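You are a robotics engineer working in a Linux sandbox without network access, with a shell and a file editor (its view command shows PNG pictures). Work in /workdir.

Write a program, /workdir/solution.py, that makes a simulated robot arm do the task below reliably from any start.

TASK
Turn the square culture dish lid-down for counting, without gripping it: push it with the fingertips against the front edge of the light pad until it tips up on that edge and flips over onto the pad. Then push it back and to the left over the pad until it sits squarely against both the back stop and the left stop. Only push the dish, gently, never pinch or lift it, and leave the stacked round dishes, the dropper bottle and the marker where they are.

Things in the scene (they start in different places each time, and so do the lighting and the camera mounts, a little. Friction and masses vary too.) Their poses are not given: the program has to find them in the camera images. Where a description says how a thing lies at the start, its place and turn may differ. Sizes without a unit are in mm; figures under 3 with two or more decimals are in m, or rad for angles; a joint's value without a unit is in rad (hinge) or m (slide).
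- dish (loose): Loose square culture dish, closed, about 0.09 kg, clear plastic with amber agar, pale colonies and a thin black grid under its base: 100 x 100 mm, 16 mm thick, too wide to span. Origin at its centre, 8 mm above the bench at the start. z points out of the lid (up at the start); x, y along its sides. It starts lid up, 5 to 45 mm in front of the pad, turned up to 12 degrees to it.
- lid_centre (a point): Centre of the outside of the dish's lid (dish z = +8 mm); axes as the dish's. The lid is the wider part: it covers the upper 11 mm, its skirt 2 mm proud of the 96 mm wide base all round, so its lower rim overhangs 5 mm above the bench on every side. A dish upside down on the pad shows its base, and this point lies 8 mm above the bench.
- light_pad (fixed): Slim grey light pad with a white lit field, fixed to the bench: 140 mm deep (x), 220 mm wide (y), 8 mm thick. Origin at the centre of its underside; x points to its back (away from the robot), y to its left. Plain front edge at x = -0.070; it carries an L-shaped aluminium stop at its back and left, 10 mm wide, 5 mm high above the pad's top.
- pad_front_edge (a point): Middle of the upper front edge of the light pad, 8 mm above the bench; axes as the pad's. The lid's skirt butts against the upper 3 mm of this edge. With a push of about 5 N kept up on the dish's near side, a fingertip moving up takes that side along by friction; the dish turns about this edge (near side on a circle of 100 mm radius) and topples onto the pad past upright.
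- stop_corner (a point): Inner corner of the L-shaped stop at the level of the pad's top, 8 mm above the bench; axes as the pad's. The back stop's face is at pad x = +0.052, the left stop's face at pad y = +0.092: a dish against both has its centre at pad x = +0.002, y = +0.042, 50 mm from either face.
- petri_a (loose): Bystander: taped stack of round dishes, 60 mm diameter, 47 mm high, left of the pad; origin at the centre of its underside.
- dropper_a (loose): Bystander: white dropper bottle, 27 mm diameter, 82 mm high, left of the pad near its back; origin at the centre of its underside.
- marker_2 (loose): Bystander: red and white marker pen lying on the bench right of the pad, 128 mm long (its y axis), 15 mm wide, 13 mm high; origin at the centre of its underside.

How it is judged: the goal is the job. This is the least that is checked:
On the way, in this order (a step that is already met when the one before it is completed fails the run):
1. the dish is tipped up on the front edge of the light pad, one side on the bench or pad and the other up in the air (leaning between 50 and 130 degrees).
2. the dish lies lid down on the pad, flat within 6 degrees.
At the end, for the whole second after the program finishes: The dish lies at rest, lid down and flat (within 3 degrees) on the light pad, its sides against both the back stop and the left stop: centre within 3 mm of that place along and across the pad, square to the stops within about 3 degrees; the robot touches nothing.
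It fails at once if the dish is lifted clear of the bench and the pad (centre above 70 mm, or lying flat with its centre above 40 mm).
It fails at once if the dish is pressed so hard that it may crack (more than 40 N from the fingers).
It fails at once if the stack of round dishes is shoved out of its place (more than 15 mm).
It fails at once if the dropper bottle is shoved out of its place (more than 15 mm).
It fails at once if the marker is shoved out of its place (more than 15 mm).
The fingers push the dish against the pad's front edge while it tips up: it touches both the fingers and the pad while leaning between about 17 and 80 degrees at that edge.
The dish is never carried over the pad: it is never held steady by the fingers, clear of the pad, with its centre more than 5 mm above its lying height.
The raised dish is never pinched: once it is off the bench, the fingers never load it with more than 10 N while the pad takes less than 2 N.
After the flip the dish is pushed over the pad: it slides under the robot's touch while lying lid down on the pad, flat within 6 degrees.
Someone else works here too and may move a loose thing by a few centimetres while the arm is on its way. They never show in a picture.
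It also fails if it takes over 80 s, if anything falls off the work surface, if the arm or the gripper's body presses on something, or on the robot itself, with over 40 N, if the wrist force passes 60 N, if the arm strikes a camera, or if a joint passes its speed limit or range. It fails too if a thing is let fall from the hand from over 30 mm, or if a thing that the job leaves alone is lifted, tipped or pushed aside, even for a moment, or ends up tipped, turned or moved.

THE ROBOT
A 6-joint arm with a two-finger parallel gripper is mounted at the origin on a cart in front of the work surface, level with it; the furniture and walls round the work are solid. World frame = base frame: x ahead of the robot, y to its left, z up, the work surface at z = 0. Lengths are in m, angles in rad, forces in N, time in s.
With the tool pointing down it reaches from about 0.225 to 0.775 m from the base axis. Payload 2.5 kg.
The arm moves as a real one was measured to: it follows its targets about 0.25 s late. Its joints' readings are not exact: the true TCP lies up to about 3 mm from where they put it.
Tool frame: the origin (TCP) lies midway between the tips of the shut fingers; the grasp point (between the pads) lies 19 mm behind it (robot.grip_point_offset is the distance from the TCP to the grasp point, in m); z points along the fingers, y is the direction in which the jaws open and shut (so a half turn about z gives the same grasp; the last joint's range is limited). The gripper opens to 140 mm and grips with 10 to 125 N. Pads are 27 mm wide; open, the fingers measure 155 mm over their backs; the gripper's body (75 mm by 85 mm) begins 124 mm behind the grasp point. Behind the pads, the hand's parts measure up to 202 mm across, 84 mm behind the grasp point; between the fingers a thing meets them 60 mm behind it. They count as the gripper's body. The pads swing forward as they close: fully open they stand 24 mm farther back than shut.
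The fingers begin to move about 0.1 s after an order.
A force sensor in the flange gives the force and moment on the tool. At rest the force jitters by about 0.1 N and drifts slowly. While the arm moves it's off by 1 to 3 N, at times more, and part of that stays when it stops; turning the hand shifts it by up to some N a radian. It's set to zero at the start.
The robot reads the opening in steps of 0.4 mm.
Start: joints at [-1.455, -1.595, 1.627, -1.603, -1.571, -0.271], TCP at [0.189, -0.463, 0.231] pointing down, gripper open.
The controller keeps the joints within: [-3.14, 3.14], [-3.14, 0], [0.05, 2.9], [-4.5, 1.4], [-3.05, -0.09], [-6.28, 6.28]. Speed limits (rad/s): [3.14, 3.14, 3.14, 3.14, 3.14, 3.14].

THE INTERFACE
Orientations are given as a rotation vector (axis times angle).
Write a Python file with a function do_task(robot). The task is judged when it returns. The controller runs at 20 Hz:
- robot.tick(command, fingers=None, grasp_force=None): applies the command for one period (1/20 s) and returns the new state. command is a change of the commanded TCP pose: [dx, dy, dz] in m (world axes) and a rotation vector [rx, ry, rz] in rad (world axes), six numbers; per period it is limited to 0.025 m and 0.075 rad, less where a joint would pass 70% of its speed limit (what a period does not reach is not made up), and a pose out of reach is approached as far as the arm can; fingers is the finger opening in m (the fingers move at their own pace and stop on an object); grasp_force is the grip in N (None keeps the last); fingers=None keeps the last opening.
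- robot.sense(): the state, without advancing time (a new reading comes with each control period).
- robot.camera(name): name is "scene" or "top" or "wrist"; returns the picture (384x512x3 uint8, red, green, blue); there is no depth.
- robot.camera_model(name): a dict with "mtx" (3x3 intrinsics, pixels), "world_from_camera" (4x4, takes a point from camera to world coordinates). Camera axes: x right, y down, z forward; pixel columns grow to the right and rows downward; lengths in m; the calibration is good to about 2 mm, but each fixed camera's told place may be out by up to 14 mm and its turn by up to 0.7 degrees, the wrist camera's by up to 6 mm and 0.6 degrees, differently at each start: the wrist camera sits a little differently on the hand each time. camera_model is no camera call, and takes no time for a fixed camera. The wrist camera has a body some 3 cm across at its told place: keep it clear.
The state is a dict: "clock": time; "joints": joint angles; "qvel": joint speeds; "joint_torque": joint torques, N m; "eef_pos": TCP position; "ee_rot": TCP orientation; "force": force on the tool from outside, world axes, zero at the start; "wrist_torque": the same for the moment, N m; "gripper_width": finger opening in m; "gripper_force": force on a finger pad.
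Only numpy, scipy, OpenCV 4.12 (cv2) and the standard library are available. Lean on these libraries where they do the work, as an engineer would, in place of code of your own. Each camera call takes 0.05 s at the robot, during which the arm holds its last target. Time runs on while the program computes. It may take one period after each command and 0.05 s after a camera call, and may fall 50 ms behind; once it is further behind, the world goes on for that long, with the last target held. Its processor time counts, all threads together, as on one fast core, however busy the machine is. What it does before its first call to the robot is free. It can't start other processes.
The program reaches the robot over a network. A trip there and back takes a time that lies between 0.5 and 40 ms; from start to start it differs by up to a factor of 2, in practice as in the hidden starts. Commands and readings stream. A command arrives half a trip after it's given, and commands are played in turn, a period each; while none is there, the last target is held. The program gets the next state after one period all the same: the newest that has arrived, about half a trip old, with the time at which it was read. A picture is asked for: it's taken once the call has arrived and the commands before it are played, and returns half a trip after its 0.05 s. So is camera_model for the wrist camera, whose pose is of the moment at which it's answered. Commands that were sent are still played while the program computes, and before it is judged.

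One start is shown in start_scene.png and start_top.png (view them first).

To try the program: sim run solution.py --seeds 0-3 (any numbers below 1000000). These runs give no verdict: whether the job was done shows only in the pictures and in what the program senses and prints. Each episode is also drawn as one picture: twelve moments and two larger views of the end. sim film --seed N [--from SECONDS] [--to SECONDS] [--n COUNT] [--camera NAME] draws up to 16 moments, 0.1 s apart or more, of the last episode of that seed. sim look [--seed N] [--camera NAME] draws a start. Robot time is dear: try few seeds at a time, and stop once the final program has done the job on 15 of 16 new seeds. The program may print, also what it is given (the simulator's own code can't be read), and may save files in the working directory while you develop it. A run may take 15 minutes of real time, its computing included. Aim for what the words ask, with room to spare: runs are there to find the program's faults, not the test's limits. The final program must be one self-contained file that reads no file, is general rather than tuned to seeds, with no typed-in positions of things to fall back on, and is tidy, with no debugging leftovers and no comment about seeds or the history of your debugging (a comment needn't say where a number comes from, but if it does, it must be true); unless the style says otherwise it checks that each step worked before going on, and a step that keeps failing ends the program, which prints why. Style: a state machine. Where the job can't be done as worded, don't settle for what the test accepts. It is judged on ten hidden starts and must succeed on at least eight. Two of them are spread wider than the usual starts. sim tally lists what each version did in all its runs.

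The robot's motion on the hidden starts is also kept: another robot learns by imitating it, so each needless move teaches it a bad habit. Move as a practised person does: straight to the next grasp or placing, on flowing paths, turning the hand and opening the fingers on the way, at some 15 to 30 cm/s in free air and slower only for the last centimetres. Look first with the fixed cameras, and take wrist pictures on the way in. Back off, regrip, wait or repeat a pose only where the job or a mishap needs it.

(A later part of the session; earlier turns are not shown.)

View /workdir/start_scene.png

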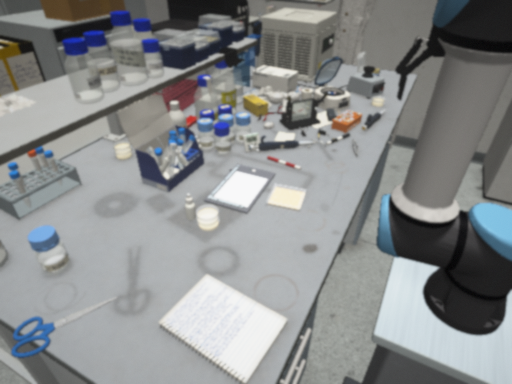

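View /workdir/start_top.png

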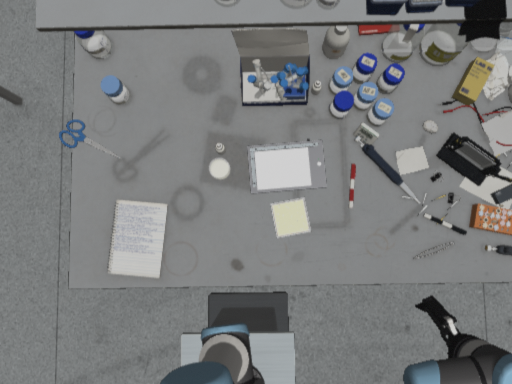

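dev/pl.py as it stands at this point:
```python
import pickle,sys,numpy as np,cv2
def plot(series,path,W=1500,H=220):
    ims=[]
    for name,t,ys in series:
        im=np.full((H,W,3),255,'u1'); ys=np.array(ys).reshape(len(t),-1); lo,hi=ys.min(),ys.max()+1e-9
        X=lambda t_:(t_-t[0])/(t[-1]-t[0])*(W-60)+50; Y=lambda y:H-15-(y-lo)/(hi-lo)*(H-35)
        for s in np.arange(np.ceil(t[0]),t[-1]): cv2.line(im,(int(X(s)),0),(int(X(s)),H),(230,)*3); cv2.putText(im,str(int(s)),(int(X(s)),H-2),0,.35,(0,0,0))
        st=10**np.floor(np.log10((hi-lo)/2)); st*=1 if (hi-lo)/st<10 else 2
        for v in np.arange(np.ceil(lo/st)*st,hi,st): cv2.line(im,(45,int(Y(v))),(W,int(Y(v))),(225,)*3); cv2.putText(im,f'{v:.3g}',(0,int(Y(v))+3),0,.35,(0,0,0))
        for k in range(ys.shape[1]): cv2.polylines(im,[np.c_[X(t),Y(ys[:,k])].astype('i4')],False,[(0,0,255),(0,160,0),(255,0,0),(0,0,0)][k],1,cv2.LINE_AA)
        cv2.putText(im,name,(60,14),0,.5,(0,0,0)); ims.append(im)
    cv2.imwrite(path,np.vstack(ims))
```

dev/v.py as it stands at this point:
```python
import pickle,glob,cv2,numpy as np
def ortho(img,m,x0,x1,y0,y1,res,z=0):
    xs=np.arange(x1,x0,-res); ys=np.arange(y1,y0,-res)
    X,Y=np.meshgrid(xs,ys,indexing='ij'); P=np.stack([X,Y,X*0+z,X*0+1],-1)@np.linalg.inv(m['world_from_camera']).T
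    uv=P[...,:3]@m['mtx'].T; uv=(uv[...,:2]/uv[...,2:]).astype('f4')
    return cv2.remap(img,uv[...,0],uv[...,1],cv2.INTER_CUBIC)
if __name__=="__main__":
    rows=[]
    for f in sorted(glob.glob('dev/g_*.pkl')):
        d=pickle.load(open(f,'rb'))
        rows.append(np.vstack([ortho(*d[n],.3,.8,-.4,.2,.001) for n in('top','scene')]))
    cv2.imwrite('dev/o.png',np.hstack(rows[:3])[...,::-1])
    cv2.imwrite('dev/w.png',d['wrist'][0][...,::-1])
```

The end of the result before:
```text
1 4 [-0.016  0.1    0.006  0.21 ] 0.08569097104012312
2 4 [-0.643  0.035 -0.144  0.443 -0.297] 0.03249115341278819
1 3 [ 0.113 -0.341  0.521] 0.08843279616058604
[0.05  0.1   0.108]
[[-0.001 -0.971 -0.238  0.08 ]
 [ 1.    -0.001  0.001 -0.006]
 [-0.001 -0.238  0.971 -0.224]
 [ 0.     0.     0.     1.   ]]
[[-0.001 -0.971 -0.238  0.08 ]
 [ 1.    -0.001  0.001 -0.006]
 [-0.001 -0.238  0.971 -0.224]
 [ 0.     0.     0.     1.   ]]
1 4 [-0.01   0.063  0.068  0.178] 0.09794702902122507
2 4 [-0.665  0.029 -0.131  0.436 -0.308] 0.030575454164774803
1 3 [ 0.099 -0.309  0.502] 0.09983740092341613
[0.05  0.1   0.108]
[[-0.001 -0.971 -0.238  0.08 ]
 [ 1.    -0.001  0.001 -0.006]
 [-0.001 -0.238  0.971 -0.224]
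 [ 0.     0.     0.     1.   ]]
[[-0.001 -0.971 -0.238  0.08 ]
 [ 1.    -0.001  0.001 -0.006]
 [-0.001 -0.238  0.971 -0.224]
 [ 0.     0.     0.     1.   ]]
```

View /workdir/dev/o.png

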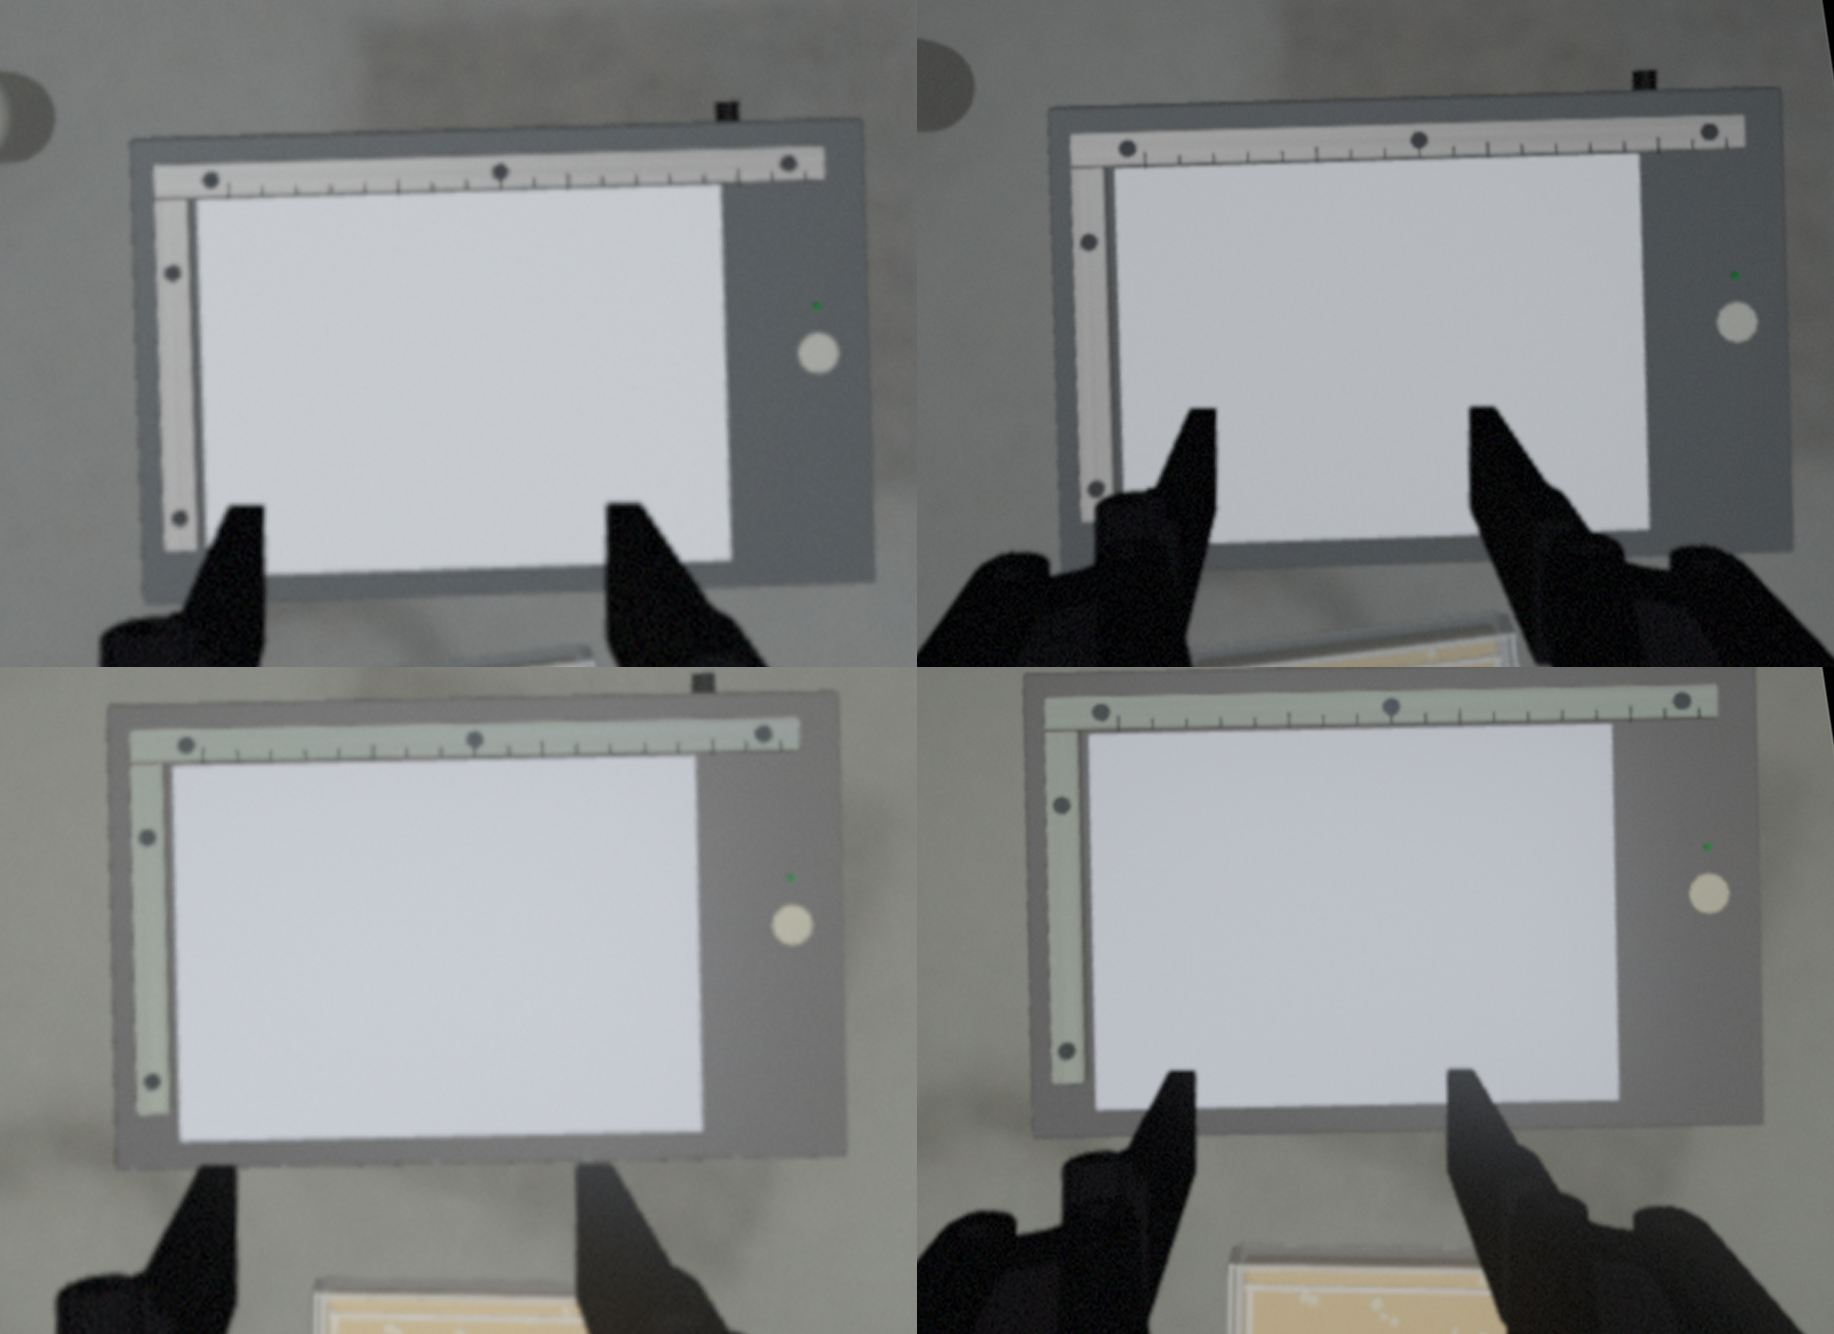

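```bash
cd /workdir; python3 - <<'E'
import sys;sys.path.insert(0,'dev')
from pl import *
from v import ortho
from scipy.spatial.transform import Rotation as Rot
out=[];o2=[]
for f in ('440886','430768'):
    L,P=pickle.load(open(f'dev/e1_{f}.pkl','rb'))
    for p,x in ((P[3],.04),(P[6],.07)):
        c=p['s']['eef_pos']; R=Rot.from_rotvec(p['s']['ee_rot']).as_matrix()
        Y=np.eye(4);Y[:3,:3]=R@np.diag([1,-1,-1]);Y[:2,3]=c[:2]
        m=dict(mtx=p['m']['mtx'],world_from_camera=np.linalg.inv(Y)@p['m']['world_from_camera'])
        o=ortho(p['im'],m,x-.07,x+.08,-.075,.075,1/3000,.007)[:450,:450]; out.append(o)
        f_=o.astype('f4'); y=((f_[...,0]+f_[...,1])/2-f_[...,2])/(f_.mean(2)+20); o2.append(cv2.cvtColor((y*800+50).clip(0,255).astype('u1'),cv2.COLOR_GRAY2RGB))
    o=ortho(p['im'],m,-.025,.025,-.05,.05,1/9000,c[2]+.0036)[:450,:900]; o2.append(o); 
cv2.imwrite('dev/o.png',np.vstack([np.hstack(out),np.hstack([o2[i] for i in (0,1,3,4)]),np.hstack([o2[2],o2[5]])])[...,::-1])
E
```

View /workdir/dev/o.png

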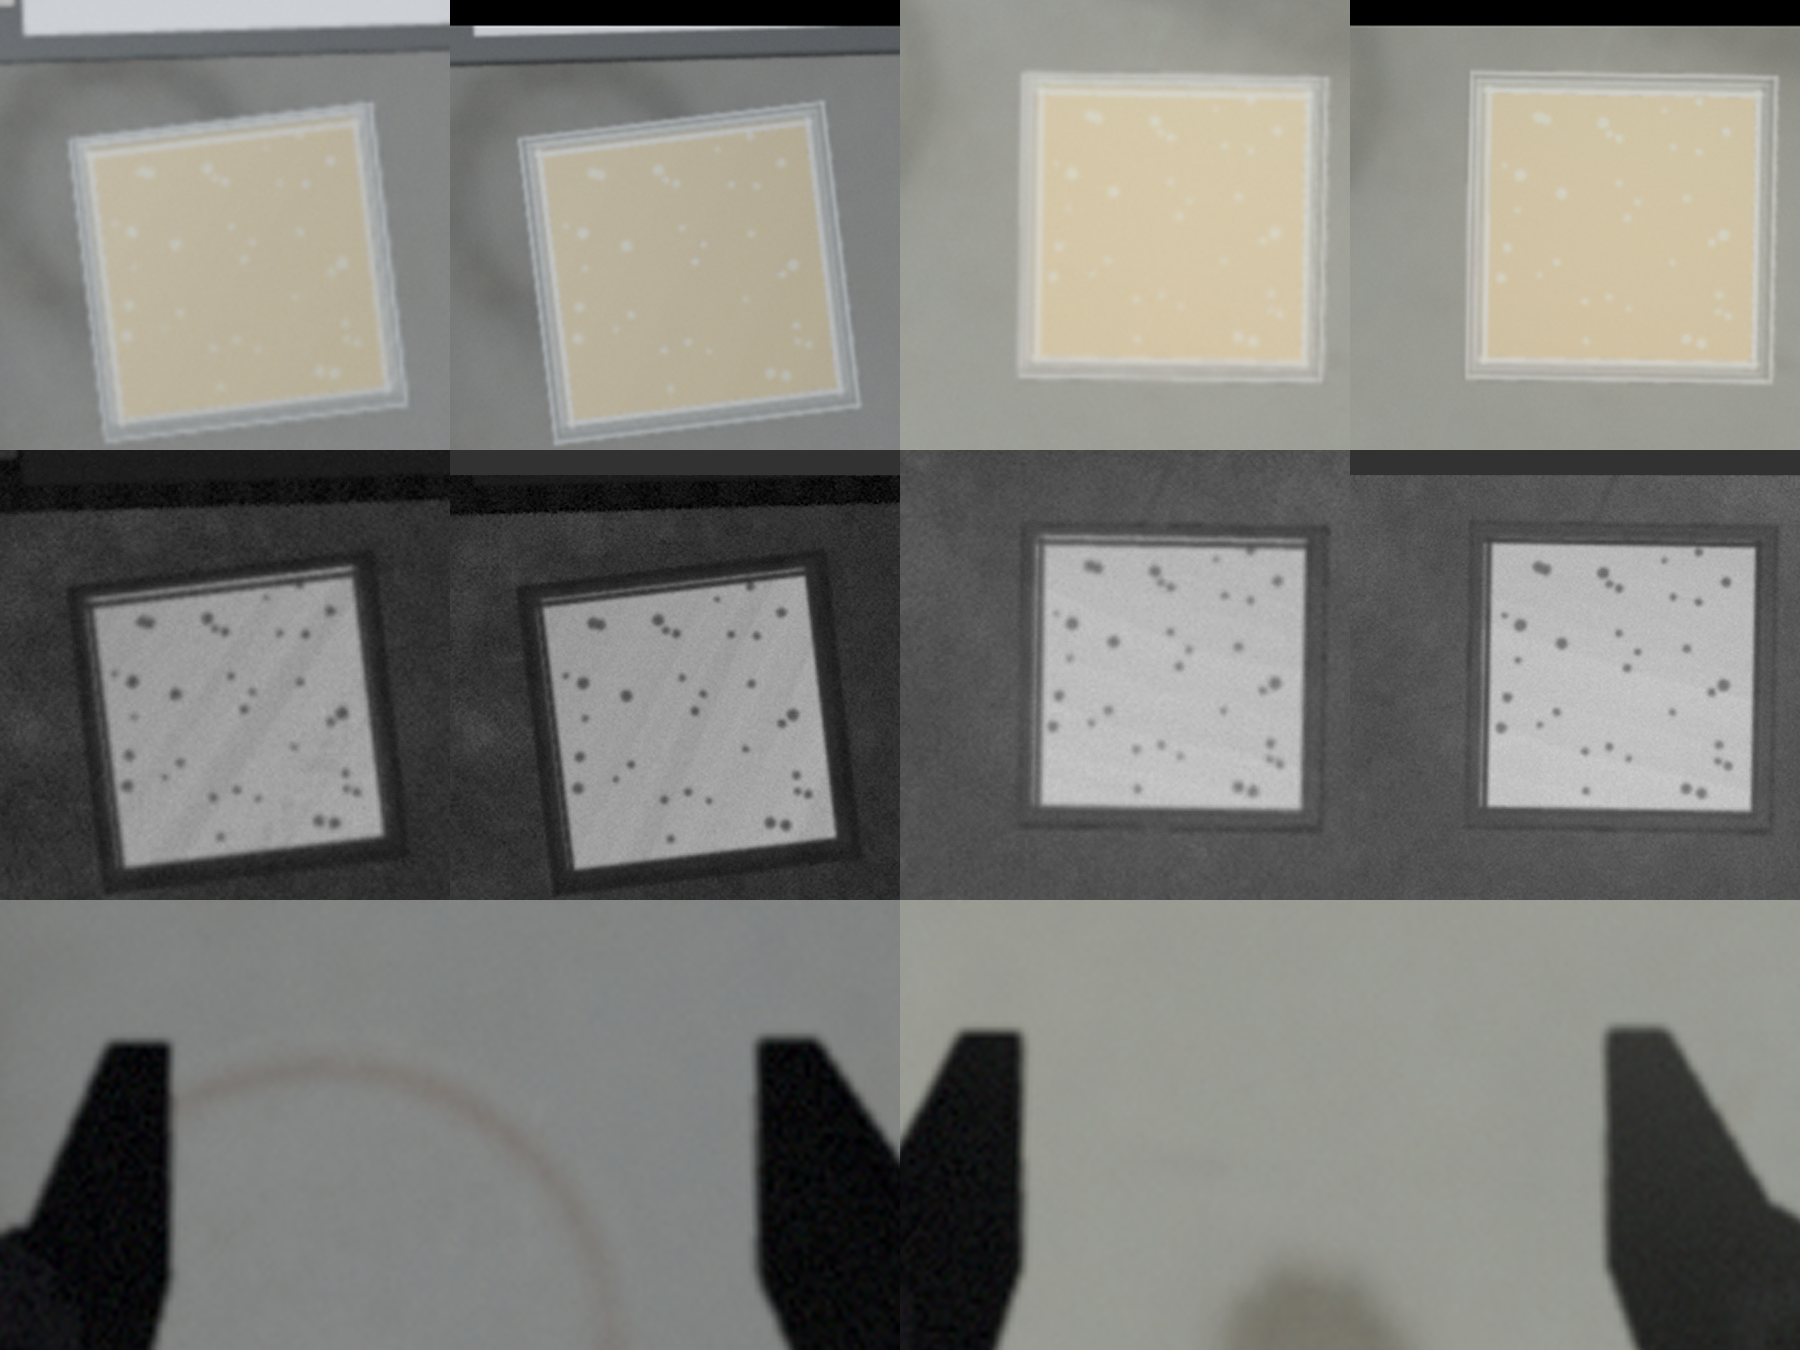

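```bash
cd /workdir; cat > solution.py <<'E'
"""Flip a square culture dish over the light pad's front edge and seat it against both stops."""
from typing import NamedTuple

import cv2
import numpy as np
from scipy.interpolate import CubicHermiteSpline
from scipy.optimize import least_squares
from scipy.spatial.transform import Rotation

DISH = 0.100
DISH_THICKNESS = 0.016
AMBER = 0.085
PAD_TOP = 0.008
PAD_FRONT = -0.070
BACK_STOP = 0.052
LEFT_STOP = 0.092
FIELD = (-0.062, 0.052, -0.068, 0.090)

DT = 0.05
LEAD = 0.12
SPREAD = 0.060
NARROW = 0.004
FINGER_WIDTH = 0.027
FINGER_THICKNESS = 0.0075
FINGER_LINK = 0.100
FREE_SPEED = 0.30
ACCELERATION = 0.9
TURN_SPEED = 1.1


class StepFailed(Exception):
    pass


def unit(angle):
    return np.array([np.cos(angle), np.sin(angle)])


class Frame(NamedTuple):
    """A pose in the plane of the bench."""
    x: float
    y: float
    yaw: float

    @property
    def axes(self):
        return np.array([unit(self.yaw), unit(self.yaw + np.pi / 2)])

    def place(self, points):
        return np.asarray(points) @ self.axes + self[:2]

    def local(self, points):
        return (np.asarray(points) - self[:2]) @ self.axes.T

    def relative(self, other):
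        return Frame(*self.local(other[:2]), square_angle(other.yaw - self.yaw))


def square_angle(angle):
    return (angle + np.pi / 4) % (np.pi / 2) - np.pi / 4


def sides(x0, x1, y0, y1):
    """The sides of a rectangle, anticlockwise."""
    corners = [(x0, y0), (x1, y0), (x1, y1), (x0, y1)]
    return list(zip(corners, corners[1:] + corners[:1]))


def tip_setback(opening):
    return FINGER_LINK - np.sqrt(FINGER_LINK ** 2 - (0.46 * opening) ** 2) if opening > 0.1 else 0.88 * opening ** 2


class View:
    def __init__(self, image, mtx, world_from_camera):
        self.mtx, self.pose = mtx, world_from_camera
        red, green, blue = cv2.split(cv2.GaussianBlur(image.astype(np.float32), (3, 3), 0.7))
        self.grey = (red + green + blue) / 3
        self.amber = ((red + green) / 2 - blue) / (self.grey + 20)

    def sample(self, channel, points, z):
        """A channel's values at points of the plane at height z; NaN outside the picture."""
        projection = self.mtx @ np.linalg.inv(self.pose)[:3]
        pixels = points @ projection[:, :2].T + z * projection[:, 2] + projection[:, 3]
        pixels = (pixels[..., :2] / pixels[..., 2:]).astype(np.float32)
        return cv2.remap(channel, pixels, None, cv2.INTER_LINEAR, borderValue=np.nan)

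    def on_plane(self, pixels, z):
        rays = np.c_[pixels, np.ones(len(pixels))] @ (self.pose[:3, :3] @ np.linalg.inv(self.mtx)).T
        return self.pose[:2, 3] + rays[:, :2] * (z - self.pose[2, 3]) / rays[:, 2:]

    def rectangles(self, mask, z, size, tolerance):
        """(misfit, frame) of each blob of the mask that is a filled rectangle of about this size."""
        mask = cv2.morphologyEx(mask.astype(np.uint8), cv2.MORPH_OPEN, np.ones((3, 3), np.uint8))
        for contour in cv2.findContours(mask, cv2.RETR_EXTERNAL, cv2.CHAIN_APPROX_SIMPLE)[0]:
            if cv2.contourArea(contour) < 300:
                continue
            outline = self.on_plane(contour[:, 0], z).astype(np.float32)
            centre, extent, angle = cv2.minAreaRect(outline)
            yaw = square_angle(np.radians(angle))
            extent = np.ptp(Frame(*centre, yaw).local(outline), axis=0)
            misfit = np.abs(extent - size).sum() + 0.05 * (1 - cv2.contourArea(outline) / extent.prod())
            if misfit < tolerance:
                yield misfit, Frame(*centre, yaw)

    def fit_edges(self, channel, edges, z, frame, reaches, contrast, hidden=None):
        """Move a frame until its edges (high values on their left) lie on steps of the channel."""
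        edges = np.array(edges)
        along = edges[:, 1] - edges[:, 0]
        shares = np.linspace(0.12, 0.88, 30)[:, None]
        model = (edges[:, None, 0] + shares * along[:, None]).reshape(-1, 2)
        normals = np.repeat(along[:, ::-1] * [1, -1] / np.linalg.norm(along, axis=1)[:, None], len(shares), 0)
        pitch, half = 0.00025, 5
        for reach in reaches:
            offsets = np.arange(-reach, reach, pitch)
            probes = frame.place(model[:, None] + offsets[:, None] * normals[:, None])
            values = self.sample(channel, probes, z)
            if hidden is not None:
                values[self.sample(hidden, probes, z) > 0] = np.nan
            drop = np.nan_to_num(values[:, :-2 * half] - values[:, 2 * half:])
            peak = drop.max(axis=1, keepdims=True)
            seen = peak[:, 0] > contrast
            near_peak = np.abs(np.arange(drop.shape[1]) - drop.argmax(axis=1)[:, None]) <= half
            weights = (np.maximum(drop - peak / 2, 0) * near_peak)[seen]
            found = weights @ offsets[half:-half] / weights.sum(axis=1)
            points = frame.place(model[seen] + found[:, None] * normals[seen])
            if seen.sum() < 20:
                return None
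            fit = least_squares(lambda f: ((Frame(*f).local(points) - model[seen]) * normals[seen]).sum(axis=1),
                                frame, loss="soft_l1", f_scale=reach / 20, x_scale=(1, 1, 20), max_nfev=12)
            frame = Frame(*fit.x)
        if (np.abs(normals[seen][np.abs(fit.fun) < 0.0012]).sum(axis=0) < 6).any():
            return None
        return frame


def find_pad_from_above(view):
    x0, x1, y0, y1 = FIELD
    bench = np.median(view.grey)
    found = [r for level in np.linspace(bench + 15, 240, 10)
             for r in view.rectangles(view.grey > level, PAD_TOP, (x1 - x0, y1 - y0), 0.03)]
    if not found:
        return None
    field = min(found)[1]
    return Frame(*field.place([-(x0 + x1) / 2, -(y0 + y1) / 2]), field.yaw)


def refine_pad(view, pad):
    fingers = cv2.dilate((view.grey < 50).astype(np.float32), np.ones((5, 5)))
    return view.fit_edges(view.grey, sides(*FIELD), PAD_TOP, pad, (0.04, 0.01, 0.004), 25, fingers)


def find_dish(view, pad, z):
    bench = np.median(view.amber[::4, ::4])
    found = [(misfit, dish) for level in (0.06, 0.1, 0.15)
             for misfit, dish in view.rectangles(view.amber > bench + level, z, (AMBER, AMBER), 0.035)
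             if np.all(np.abs(pad.local(dish[:2]) - [-0.08, 0]) < [0.2, 0.17])]
    if not found:
        return None
    half = AMBER / 2
    dish = min(found)[1]
    return view.fit_edges(view.amber, sides(-half, half, -half, half), z, dish, (0.01, 0.005), 0.03)


def flange(position, rotvec):
    pose = np.eye(4)
    pose[:3, :3], pose[:3, 3] = Rotation.from_rotvec(rotvec).as_matrix(), position
    return pose


class Hand:
    """The gripper, pointing down. A pose is (x, y, z, yaw) of the TCP."""

    def __init__(self, robot):
        self.robot = robot
        self.state = robot.sense()
        tool = flange(self.state["eef_pos"], self.state["ee_rot"])
        self.pose = np.r_[tool[:3, 3], np.arctan2(tool[1, 0], tool[0, 0])]
        self.velocity = np.zeros(4)
        self.target = self.pose.copy()
        self.opening = None
        model = robot.camera_model("wrist")
        self.mtx, self.mount = model["mtx"], np.linalg.inv(tool) @ model["world_from_camera"]

    def step(self, pose):
        self.velocity = (pose - self.pose) / DT
        self.pose = np.array(pose)
        change = self.pose + LEAD * self.velocity - self.target
        change[:3] *= min(1, 0.024 / max(np.linalg.norm(change[:3]), 1e-9))
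        change[3] = np.clip(change[3], -0.07, 0.07)
        self.target += change
        self.state = self.robot.tick(np.r_[change[:3], 0, 0, change[3]], fingers=self.opening)

    def fly(self, goal, end_velocity=(0, 0, 0, 0)):
        for ticks in range(3, 120):
            curve = CubicHermiteSpline([0, ticks * DT], [self.pose, goal], [self.velocity, end_velocity])
            times = np.arange(ticks + 1) * DT
            speed, acceleration = curve(times, 1), curve(times, 2)
            if (np.linalg.norm(speed[:, :3], axis=1).max() <= FREE_SPEED
                    and np.linalg.norm(acceleration[:, :3], axis=1).max() <= ACCELERATION
                    and np.abs(speed[:, 3]).max() <= TURN_SPEED):
                break
        for pose in curve(times[1:]):
            self.step(pose)

    def look(self):
        image = self.robot.camera("wrist")
        self.state = self.robot.sense()
        return View(image, self.mtx, flange(self.state["eef_pos"], self.state["ee_rot"]) @ self.mount)

    def calibrate(self, view):
        tool = view.pose @ np.linalg.inv(self.mount)
        upright = np.diag([1.0, -1, -1, 1])
        told, view.pose = view.pose, upright @ self.mount
        width = self.state["gripper_width"]
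        x, y, t = FINGER_WIDTH / 2 - 0.0005, width / 2 + 0.0005, FINGER_THICKNESS - 0.001
        edges = [((-x, -y), (x, -y)), ((x, -y), (x, -y - t)), ((x, y + t), (x, y)), ((x, y), (-x, y))]
        tips = view.fit_edges(np.log(view.grey + 30), edges, tip_setback(width), Frame(0, 0, 0), (0.012, 0.004, 0.003), 0.2)
        print("tips", tips)
        if tips is not None:
            seen = flange([tips.x, tips.y, 0], [0, 0, tips.yaw])
            self.mount = upright @ np.linalg.inv(seen) @ upright @ self.mount
        view.pose = tool @ self.mount
E
cat > dev/t1.py <<'E'
import sys,pickle,time; sys.path[:0]=['.','dev']
from solution import *
class R:
    def __init__(s,p): s.p=p
    def sense(s): return s.p['s']
    def camera(s,n): return s.p['im']
    def camera_model(s,n): return s.p['m']
f3=lambda f: None if f is None else np.round(np.array(f)*[1e3,1e3,57.3],2)
for f in ('440886','430768'):
    L,P=pickle.load(open(f'dev/e1_{f}.pkl','rb'))
    t=time.process_time();v=View(P[0]['im'],P[0]['m']['mtx'],P[0]['m']['world_from_camera']); pad=find_pad_from_above(v); print('top',f3(pad),f3(find_dish(v,pad,.016)),time.process_time()-t)
    for p in P[3:8]:
        h=Hand(R(p)); t=time.process_time(); v=h.look(); h.calibrate(v); t1=time.process_time(); a=refine_pad(v,pad); t2=time.process_time();print(f3(a),f3(find_dish(v,pad,.016)),np.round([t1-t,t2-t1,time.process_time()-t2],3))
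E
python3 dev/t1.py
```

```text
top [630.1   61.06 -11.58] [495.78 109.75  -7.11] 0.02843984899999996
tips Frame(x=np.float64(-0.0037929149426686576), y=np.float64(-0.0014872548088243134), yaw=np.float64(0.005274185114298595))
[625.27  62.72 -10.29] [489.33 108.34  -5.  ] [0.011 0.01  0.006]
tips Frame(x=np.float64(-0.003943259050158434), y=np.float64(-0.0014664920365073152), yaw=np.float64(0.005297044933777257))
[633.3   58.13 -10.24] [492.88 104.98  -5.03] [0.008 0.011 0.008]
tips Frame(x=np.float64(-0.003930164699350448), y=np.float64(-0.0014978216755163456), yaw=np.float64(0.005348216990451249))
[622.01  59.94 -10.35] None [0.008 0.01  0.003]
tips Frame(x=np.float64(-0.003798166729993897), y=np.float64(-0.0014840934973936496), yaw=np.float64(0.005575512149762463))
None [488.94 108.12  -5.04] [0.009 0.01  0.006]
tips Frame(x=np.float64(-0.0037803233983425303), y=np.float64(-0.0014837461557125663), yaw=np.float64(0.00590170278069316))
None [488.71 107.99  -5.36] [0.009 0.004 0.007]
top [637.66  51.43  10.29] [483.44  24.5    7.92] 0.022356980000000082
tips Frame(x=np.float64(-0.0025459999623407593), y=np.float64(0.004087504063480615), yaw=np.float64(0.006883724407710028))
None [495.77   6.26   8.98] [0.01  0.01  0.006]
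tips Frame(x=np.float64(0.0027710380029506545), y=np.float64(0.004136457414537411), yaw=np.float64(0.019424687992930643))
[643.77  31.12  10.29] [493.93   5.16   7.95] [0.011 0.011 0.008]
tips Frame(x=np.float64(-0.0026020531440666393), y=np.float64(0.0041310283816587325), yaw=np.float64(0.006838982269174806))
[648.57  32.68  11.15] [502.57   5.36   9.27] [0.01  0.011 0.009]
tips Frame(x=np.float64(-0.0025343572921647313), y=np.float64(0.004079036986146026), yaw=np.float64(0.006232309979462609))
None [495.47   6.8    8.98] [0.01  0.003 0.005]
tips Frame(x=np.float64(-0.0025448965597422274), y=np.float64(0.00408315194302755), yaw=np.float64(0.006383924378005394))
None [495.24   7.22   8.94] [0.009 0.004 0.007]
```

```bash
cd /workdir; python3 - <<'E'
s=open('solution.py').read()
i=s.index('    def calibrate(self, view):')
s=s[:i]+'''    def calibrate(self):
        """Correct the wrist camera's mount from where it sees the front inner corners of the open fingers."""
        upright = np.diag([1.0, -1, -1, 1])
        view = View(self.robot.camera("wrist"), self.mtx, upright @ self.mount)
        opening = self.state["gripper_width"]
        z, w, t = tip_setback(opening), FINGER_WIDTH, FINGER_THICKNESS
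        corners = np.array([[w / 2, opening / 2], [w / 2, -opening / 2]])
        outlines = ([((0, t), (0, 0)), ((0, 0), (-w, 0))], [((-w, 0), (0, 0)), ((0, 0), (0, -t))])
        tips = [view.fit_edges(np.minimum(view.grey, 110), edges, z, Frame(*corner, 0), (0.012, 0.005, 0.003), 15)
                for edges, corner in zip(outlines, corners)]
        if None in tips:
            print("The fingertips were not found in the wrist picture; using the camera's told place.")
            return
        seen = np.array(tips)[:, :2]
        span = seen[0] - seen[1]
        scale, turn = opening / np.linalg.norm(span), Rotation.from_euler("z", np.arctan2(*span)).as_matrix()
        view.pose[:3, :3] = turn @ view.pose[:3, :3]
        view.pose[:3, 3] = [w / 2, 0, z] + scale * turn @ (view.pose[:3, 3] - [*seen.mean(axis=0), z])
        self.mount = upright @ view.pose
'''
s=s.replace('''    return FINGER_LINK - np.sqrt(FINGER_LINK ** 2 - (0.46 * opening) ** 2) if opening > 0.1 else 0.88 * opening ** 2
''','''    """How far the fingertips stand behind the TCP: they swing on links as the hand opens."""
    return FINGER_LINK - np.sqrt(FINGER_LINK ** 2 - (opening / 2 - 0.005) ** 2)
''')
s=s.replace('sides(*FIELD), PAD_TOP','sides(*FIELD)[::3], PAD_TOP')
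open('solution.py','w').write(s)
E
cat > dev/t1.py <<'E'
import sys,pickle,time,glob; sys.path[:0]=['.','dev']
from solution import *
np.set_printoptions(precision=2,suppress=True)
class R:
    def __init__(s,p): s.p=p
    def sense(s): return s.p['s']
    def camera(s,n): return s.p['im']
    def camera_model(s,n): return s.p['m']
f3=lambda f: None if f is None else np.round(np.array(f)*[1e3,1e3,57.3],2)
for f in ('440886','430768'):
    L,P=pickle.load(open(f'dev/e1_{f}.pkl','rb'))
    t=time.process_time();v=View(P[0]['im'],P[0]['m']['mtx'],P[0]['m']['world_from_camera']); pad=find_pad_from_above(v); print('top',f3(pad),f3(find_dish(v,pad,.016)),time.process_time()-t)
    r=R(P[2]);h=Hand(r);m0=h.mount.copy();h.calibrate();print((h.mount-m0)[:3,3]*1e3,Rotation.from_matrix((h.mount@np.linalg.inv(m0))[:3,:3]).as_rotvec(degrees=True))
    for p in P[3:8]:
        r.p=p; t=time.process_time(); v=h.look(); t1=time.process_time(); a=refine_pad(v,pad); t2=time.process_time();print(f3(a),f3(find_dish(v,pad,.016)),np.round([t1-t,t2-t1,time.process_time()-t2],3))
for f in glob.glob('dev/g_*'):
    d=pickle.load(open(f,'rb')); r=R(dict(s=P[2]['s'],im=d['wrist'][0],m=d['wrist'][1]));h=Hand(r);m0=h.mount.copy();h.calibrate();print((h.mount-m0)[:3,3]*1e3,Rotation.from_matrix((h.mount@np.linalg.inv(m0))[:3,:3]).as_rotvec(degrees=True))
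for i in range(1,17):
    v=View(cv2.imread(f'pics/look_{i}.png')[...,::-1],P[0]['m']['mtx'],P[0]['m']['world_from_camera']); pad=find_pad_from_above(v); d=find_dish(v,pad,.016); print(f3(pad),f3(d and pad.relative(d)))
E
python3 dev/t1.py
```

```text
top [630.1   61.06 -11.58] [495.78 109.75  -7.11] 0.026453835999999953
[ 3.16 -0.81  3.03] [0.   0.   0.34]
[624.55  63.83 -10.33] [489.01 108.28  -5.07] [0.   0.01 0.01]
[624.32  60.84 -10.26] [494.2  104.77  -5.  ] [0.   0.01 0.01]
[623.94  60.79 -10.31] None [0.   0.01 0.  ]
None [488.45 108.12  -5.06] [0.   0.01 0.01]
None [488.2  108.07  -5.09] [0.   0.   0.01]
top [637.66  51.43  10.29] [483.44  24.5    7.92] 0.0217379419999999
[2.26 4.3  2.54] [-0.    0.    0.17]
None [495.72   6.63   9.18] [0.   0.01 0.01]
[650.19  34.19  11.23] [501.52   4.74   8.5 ] [0.   0.01 0.01]
[649.91  34.54  11.2 ] [503.8    5.07   9.79] [0.   0.01 0.01]
None [495.23   7.22   9.16] [0.   0.   0.01]
None [495.22   7.79   9.16] [0.   0.   0.01]
[-0.52  0.38  4.32] [-0.    0.    0.23]
[ 3.16 -0.81  3.03] [-0.    0.    0.34]
[ 4.04 -1.82  0.96] [ 0.    0.   -0.41]
[2.26 4.3  2.54] [-0.    0.    0.17]
[614.42  -5.4   -9.24] [-145.59   -0.74   -7.41]
[555.66 -13.57  -5.18] None
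[551.04 -37.5   -5.18] [-133.35    9.21   -4.72]
[573.58 -52.14  -6.47] [-156.71   19.19   11.18]
[621.32  50.92   7.12] [-136.62   -0.41   -4.4 ]
[ 560.73 -168.17    4.82] [-140.1    20.46    8.4 ]
[599.54  69.74  -7.54] [-149.72   -9.31    6.65]
[583.62 -28.04 -12.42] [-159.68   21.24   -9.04]
[581.87  -9.65  -9.89] [-155.17  -11.43   -9.87]
[607.89 -73.79  -5.5 ] [-162.34   22.21  -12.  ]
[629.53 -56.34   8.42] [-145.89    6.05    5.51]
[591.11 -56.34 -11.36] None
[635.54 -59.36  -4.37] [-142.98  -13.58    7.84]
[613.05  16.18  -2.79] [-159.27    0.32    2.  ]
[565.3   31.39 -10.07] [-132.46    6.87    1.09]
[575.41  82.12 -10.23] [-155.07   11.48    0.39]
```

```bash
cd /workdir; python3 - <<'E'
s=open('solution.py').read()
s+='''
    @property
    def load(self):
        return 2 * self.state["gripper_force"]


class Job:
    def __init__(self, robot):
        self.robot, self.hand = robot, Hand(robot)
        self.pad = self.dish = None

    def pose(self, x, y, height):
        return np.r_[self.pad.place([x, y]), height - tip_setback(self.hand.opening), self.pad.yaw]

    def vector(self, x, y, z):
        return np.r_[np.array([x, y]) @ self.pad.axes, z, 0]

    def see(self, z):
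        view = self.hand.look()
        dish = find_dish(view, self.pad, z)
        print("see", round(self.hand.state["clock"], 2), dish and np.round(np.array(self.pad.relative(dish)) * [1e3, 1e3, 57.3], 1))
        if dish is not None:
            self.dish = self.pad.relative(dish)

    def front_spot(self, height):
        reach = DISH / 2 * (np.cos(self.dish.yaw) + abs(np.sin(self.dish.yaw)))
        return self.pose(self.dish.x - reach - FINGER_WIDTH / 2 - 0.008, self.dish.place([-DISH / 2, 0])[1], height)

    def push(self, direction, distance, force):
        hand = self.hand
        start, speed = hand.pose.copy(), max(0, hand.velocity @ direction)
        while hand.load < force:
            left = distance - (hand.pose - start) @ direction
            if left < -0.012:
                raise StepFailed("no stop")
            speed = min(speed + 0.02, 0.06, max(0.004, 4 * (left - 0.003)))
            hand.step(hand.pose + direction * speed * DT)
        print("stop at", round(left * 1e3, 1), round(hand.state["clock"], 2))

    def run(self):
        hand = self.hand
        model = self.robot.camera_model("top")
        view = View(self.robot.camera("top"), model["mtx"], model["world_from_camera"])
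        self.pad = find_pad_from_above(view)
        self.dish = self.pad.relative(find_dish(view, self.pad, DISH_THICKNESS))
        print(self.pad, self.dish)
        hand.calibrate()
        hand.opening = SPREAD
        hand.fly(self.pose(-0.175, self.dish.y - 0.11, 0.20), self.vector(0, 0.2, -0.13))
        view = hand.look()
        self.pad = refine_pad(view, self.pad)
        self.dish = self.pad.relative(find_dish(view, self.pad, DISH_THICKNESS))
        print(self.pad, self.dish)
        hand.fly(self.front_spot(0.04), self.vector(0, 0, -0.1))
        self.see(DISH_THICKNESS)
        hand.fly(self.front_spot(0.008), self.vector(0.03, 0, 0))
        self.push(self.vector(1, 0, 0), PAD_FRONT - DISH - FINGER_WIDTH / 2 - self.pad.local(hand.pose[:2])[0], 3)
        centre = hand.pose + self.vector(DISH, 0, 0)
        radius, angle, rate, slope = DISH + 0.0003, 0, 0, 0
        while angle < np.radians(104):
            error = (hand.load - 6) / 25000
            if hand.load > 25:
                print("overload")
                break
            rate = min(0.4, rate + 0.03)
            angle += rate * DT
            slope += 0.03 * error
            radius += 0.25 * error + slope
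            hand.step(centre + radius * self.vector(-np.cos(angle), 0, np.sin(angle)))
        hand.fly(hand.pose + self.vector(0, 0, 0.02))
        for _ in range(14):
            hand.step(hand.pose)
        self.see(0.024)


def do_task(robot):
    Job(robot).run()
'''
s=s.replace('''    return view.fit_edges(view.amber''','''    if view.pose[2, 3] > 1:
        return dish
    return view.fit_edges(view.amber''')
s=s.replace("corners = np.array([[w / 2, opening / 2], [w / 2, -opening / 2]])","opening, w = opening + 0.0012, w - 0.0012\n        corners = np.array([[w / 2, opening / 2], [w / 2, -opening / 2]])")
open('solution.py','w').write(s)
E
cat > dev/wrap.py <<'E'


import pickle as _pk
class _Rec:
    def __init__(s,r): s.r=r; s.log=[]; s.pics=[]; s.u=r.sense()['eef_pos'].copy(); s.grip_point_offset=r.grip_point_offset
    def sense(s): return s.r.sense()
    def camera_model(s,n): return s.r.camera_model(n)
    def tick(s,c,**k):
        st=s.r.tick(c,**k); s.u=s.u+c[:3]; s.log.append(dict(st,cmd=s.u)); return st
    def camera(s,n):
        s0=s.r.sense(); im=s.r.camera(n); s.pics.append(dict(n=n,im=im,s0=s0,s=s.r.sense(),m=s.r.camera_model(n) if n!='wrist' else None)); return im
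_do=do_task
def do_task(robot):
    r=_Rec(robot); m=robot.camera_model('wrist'); k=int(abs(robot.camera_model('top')['world_from_camera'][0,3])*1e6)
    try: _do(r)
    finally:
        _pk.dump((r.log,r.pics,m),open(f'/workdir/dev/r_{k}.pkl','wb')); print('log',k)
E
cat > dev/run.sh <<'E'
cd /workdir; cat ${2:-solution.py} dev/wrap.py > dev/logged.py; sim run dev/logged.py --seeds $1
E
cat > dev/show.py <<'E'
import sys;sys.path.insert(0,'dev')
from pl import *
L,P,m=pickle.load(open(f'dev/r_{sys.argv[1]}.pkl','rb'))
t0=float(sys.argv[2]) if len(sys.argv)>2 else 0; t1=float(sys.argv[3]) if len(sys.argv)>3 else 99
L=[l for l in L if t0<=l['clock']<=t1]
g=lambda k:np.array([l[k] for l in L]); t=g('clock'); p=g('eef_pos'); v=np.gradient(p,t,axis=0)
plot([('pos',t,1e3*(p-p[-1])),('vel',t,1e3*np.c_[v,np.linalg.norm(v,axis=1)]),('F, 2*pad force',t,np.c_[g('force')-g('force')[0],2*g('gripper_force')]),('M',t,g('wrist_torque')-g('wrist_torque')[0])],'dev/o.png')
I=[p['im'] for p in P if p['n']=='wrist'][1:]; I+=[I[0]*0]*(-len(I)%3)
cv2.imwrite('dev/w.png',np.vstack([np.hstack(I[k:k+3]) for k in range(0,len(I),3)])[...,::-1])
E
sh dev/run.sh 0
```

```text
seed 0: stopped at 2.56 s: the program stopped with an error, or used up its computing time (2.56 s)
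  peaks (forces smoothed over 0.04 s; joint_speed as a share of its limit): {'wrist_N': 0.64, 'joint_speed': 0.23}
  printed:
    Traceback (most recent call last):
      File "/workdir/dev/logged.py", line 324, in do_task
        try: _do(r)
             ~~~^^^
      File "/workdir/dev/logged.py", line 309, in do_task
        Job(robot).run()
        ~~~~~~~~~~~~~~^^
      File "/workdir/dev/logged.py", line 284, in run
        self.dish = self.pad.relative(find_dish(view, self.pad, DISH_THICKNESS))
                    ~~~~~~~~~~~~~~~~~^^^^^^^^^^^^^^^^^^^^^^^^^^^^^^^^^^^^^^^^^^^
      File "/workdir/dev/logged.py", line 56, in relative
        return Frame(*self.local(other[:2]), square_angle(other.yaw - self.yaw))
                                 ~~~~~^^^^
    TypeError: 'NoneType' object is not subscriptable
    Frame(x=np.float64(0.6301041440193756), y=np.float64(0.06105708433540773), yaw=np.float64(-0.2021525688646446)) Frame(x=np.float64(-0.14197072611248127), y=np.float64(0.02016808961762663), yaw=np.float64(0.09986361402995447))
    log 440886
seed 0 drawn, picture: /workdir/pics/film_7_0.png
1 run
```

```bash
cd /workdir; python3 dev/show.py 440886
```

View /workdir/dev/w.png

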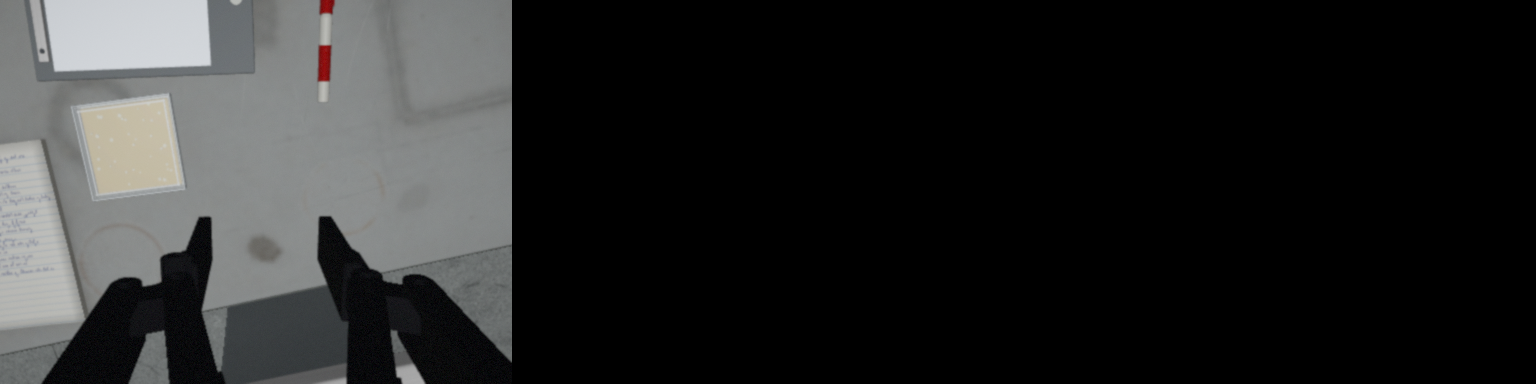

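```bash
cd /workdir; python3 - <<'E'
s=open('solution.py').read()
s=s.replace('''    if view.pose[2, 3] > 1:
        return dish
''','').replace("(0.01, 0.005), 0.03)","(0.012, 0.004), 0.03) or dish")
open('solution.py','w').write(s)
E
sh dev/run.sh 0;  python3 dev/show.py 440886 3.5
```

View /workdir/dev/o.png

View /workdir/dev/w.png

```text
seed 0: ran (13.36 s)
  peaks (forces smoothed over 0.04 s; joint_speed as a share of its limit): {'wrist_N': 14.63, 'joint_speed': 0.23}
  printed:
    Frame(x=np.float64(0.6301041440193756), y=np.float64(0.06105708433540773), yaw=np.float64(-0.2021525688646446)) Frame(x=np.float64(-0.1413394309004295), y=np.float64(0.02099535773181598), yaw=np.float64(0.07492196610262236))
    Frame(x=np.float64(0.6243217052336213), y=np.float64(0.07431183137170912), yaw=np.float64(-0.17510741618679374)) Frame(x=np.float64(-0.14004945062612656), y=np.float64(0.016077835995293988), yaw=np.float64(0.09275368684994645))
    see 3.46 [-141.6   11.5    5. ]
    stop at -0.9 6.01
    see 12.06 [-11.4   5.    6.8]
    log 440886
seed 0 drawn, picture: /workdir/pics/film_8_0.png
1 run
```

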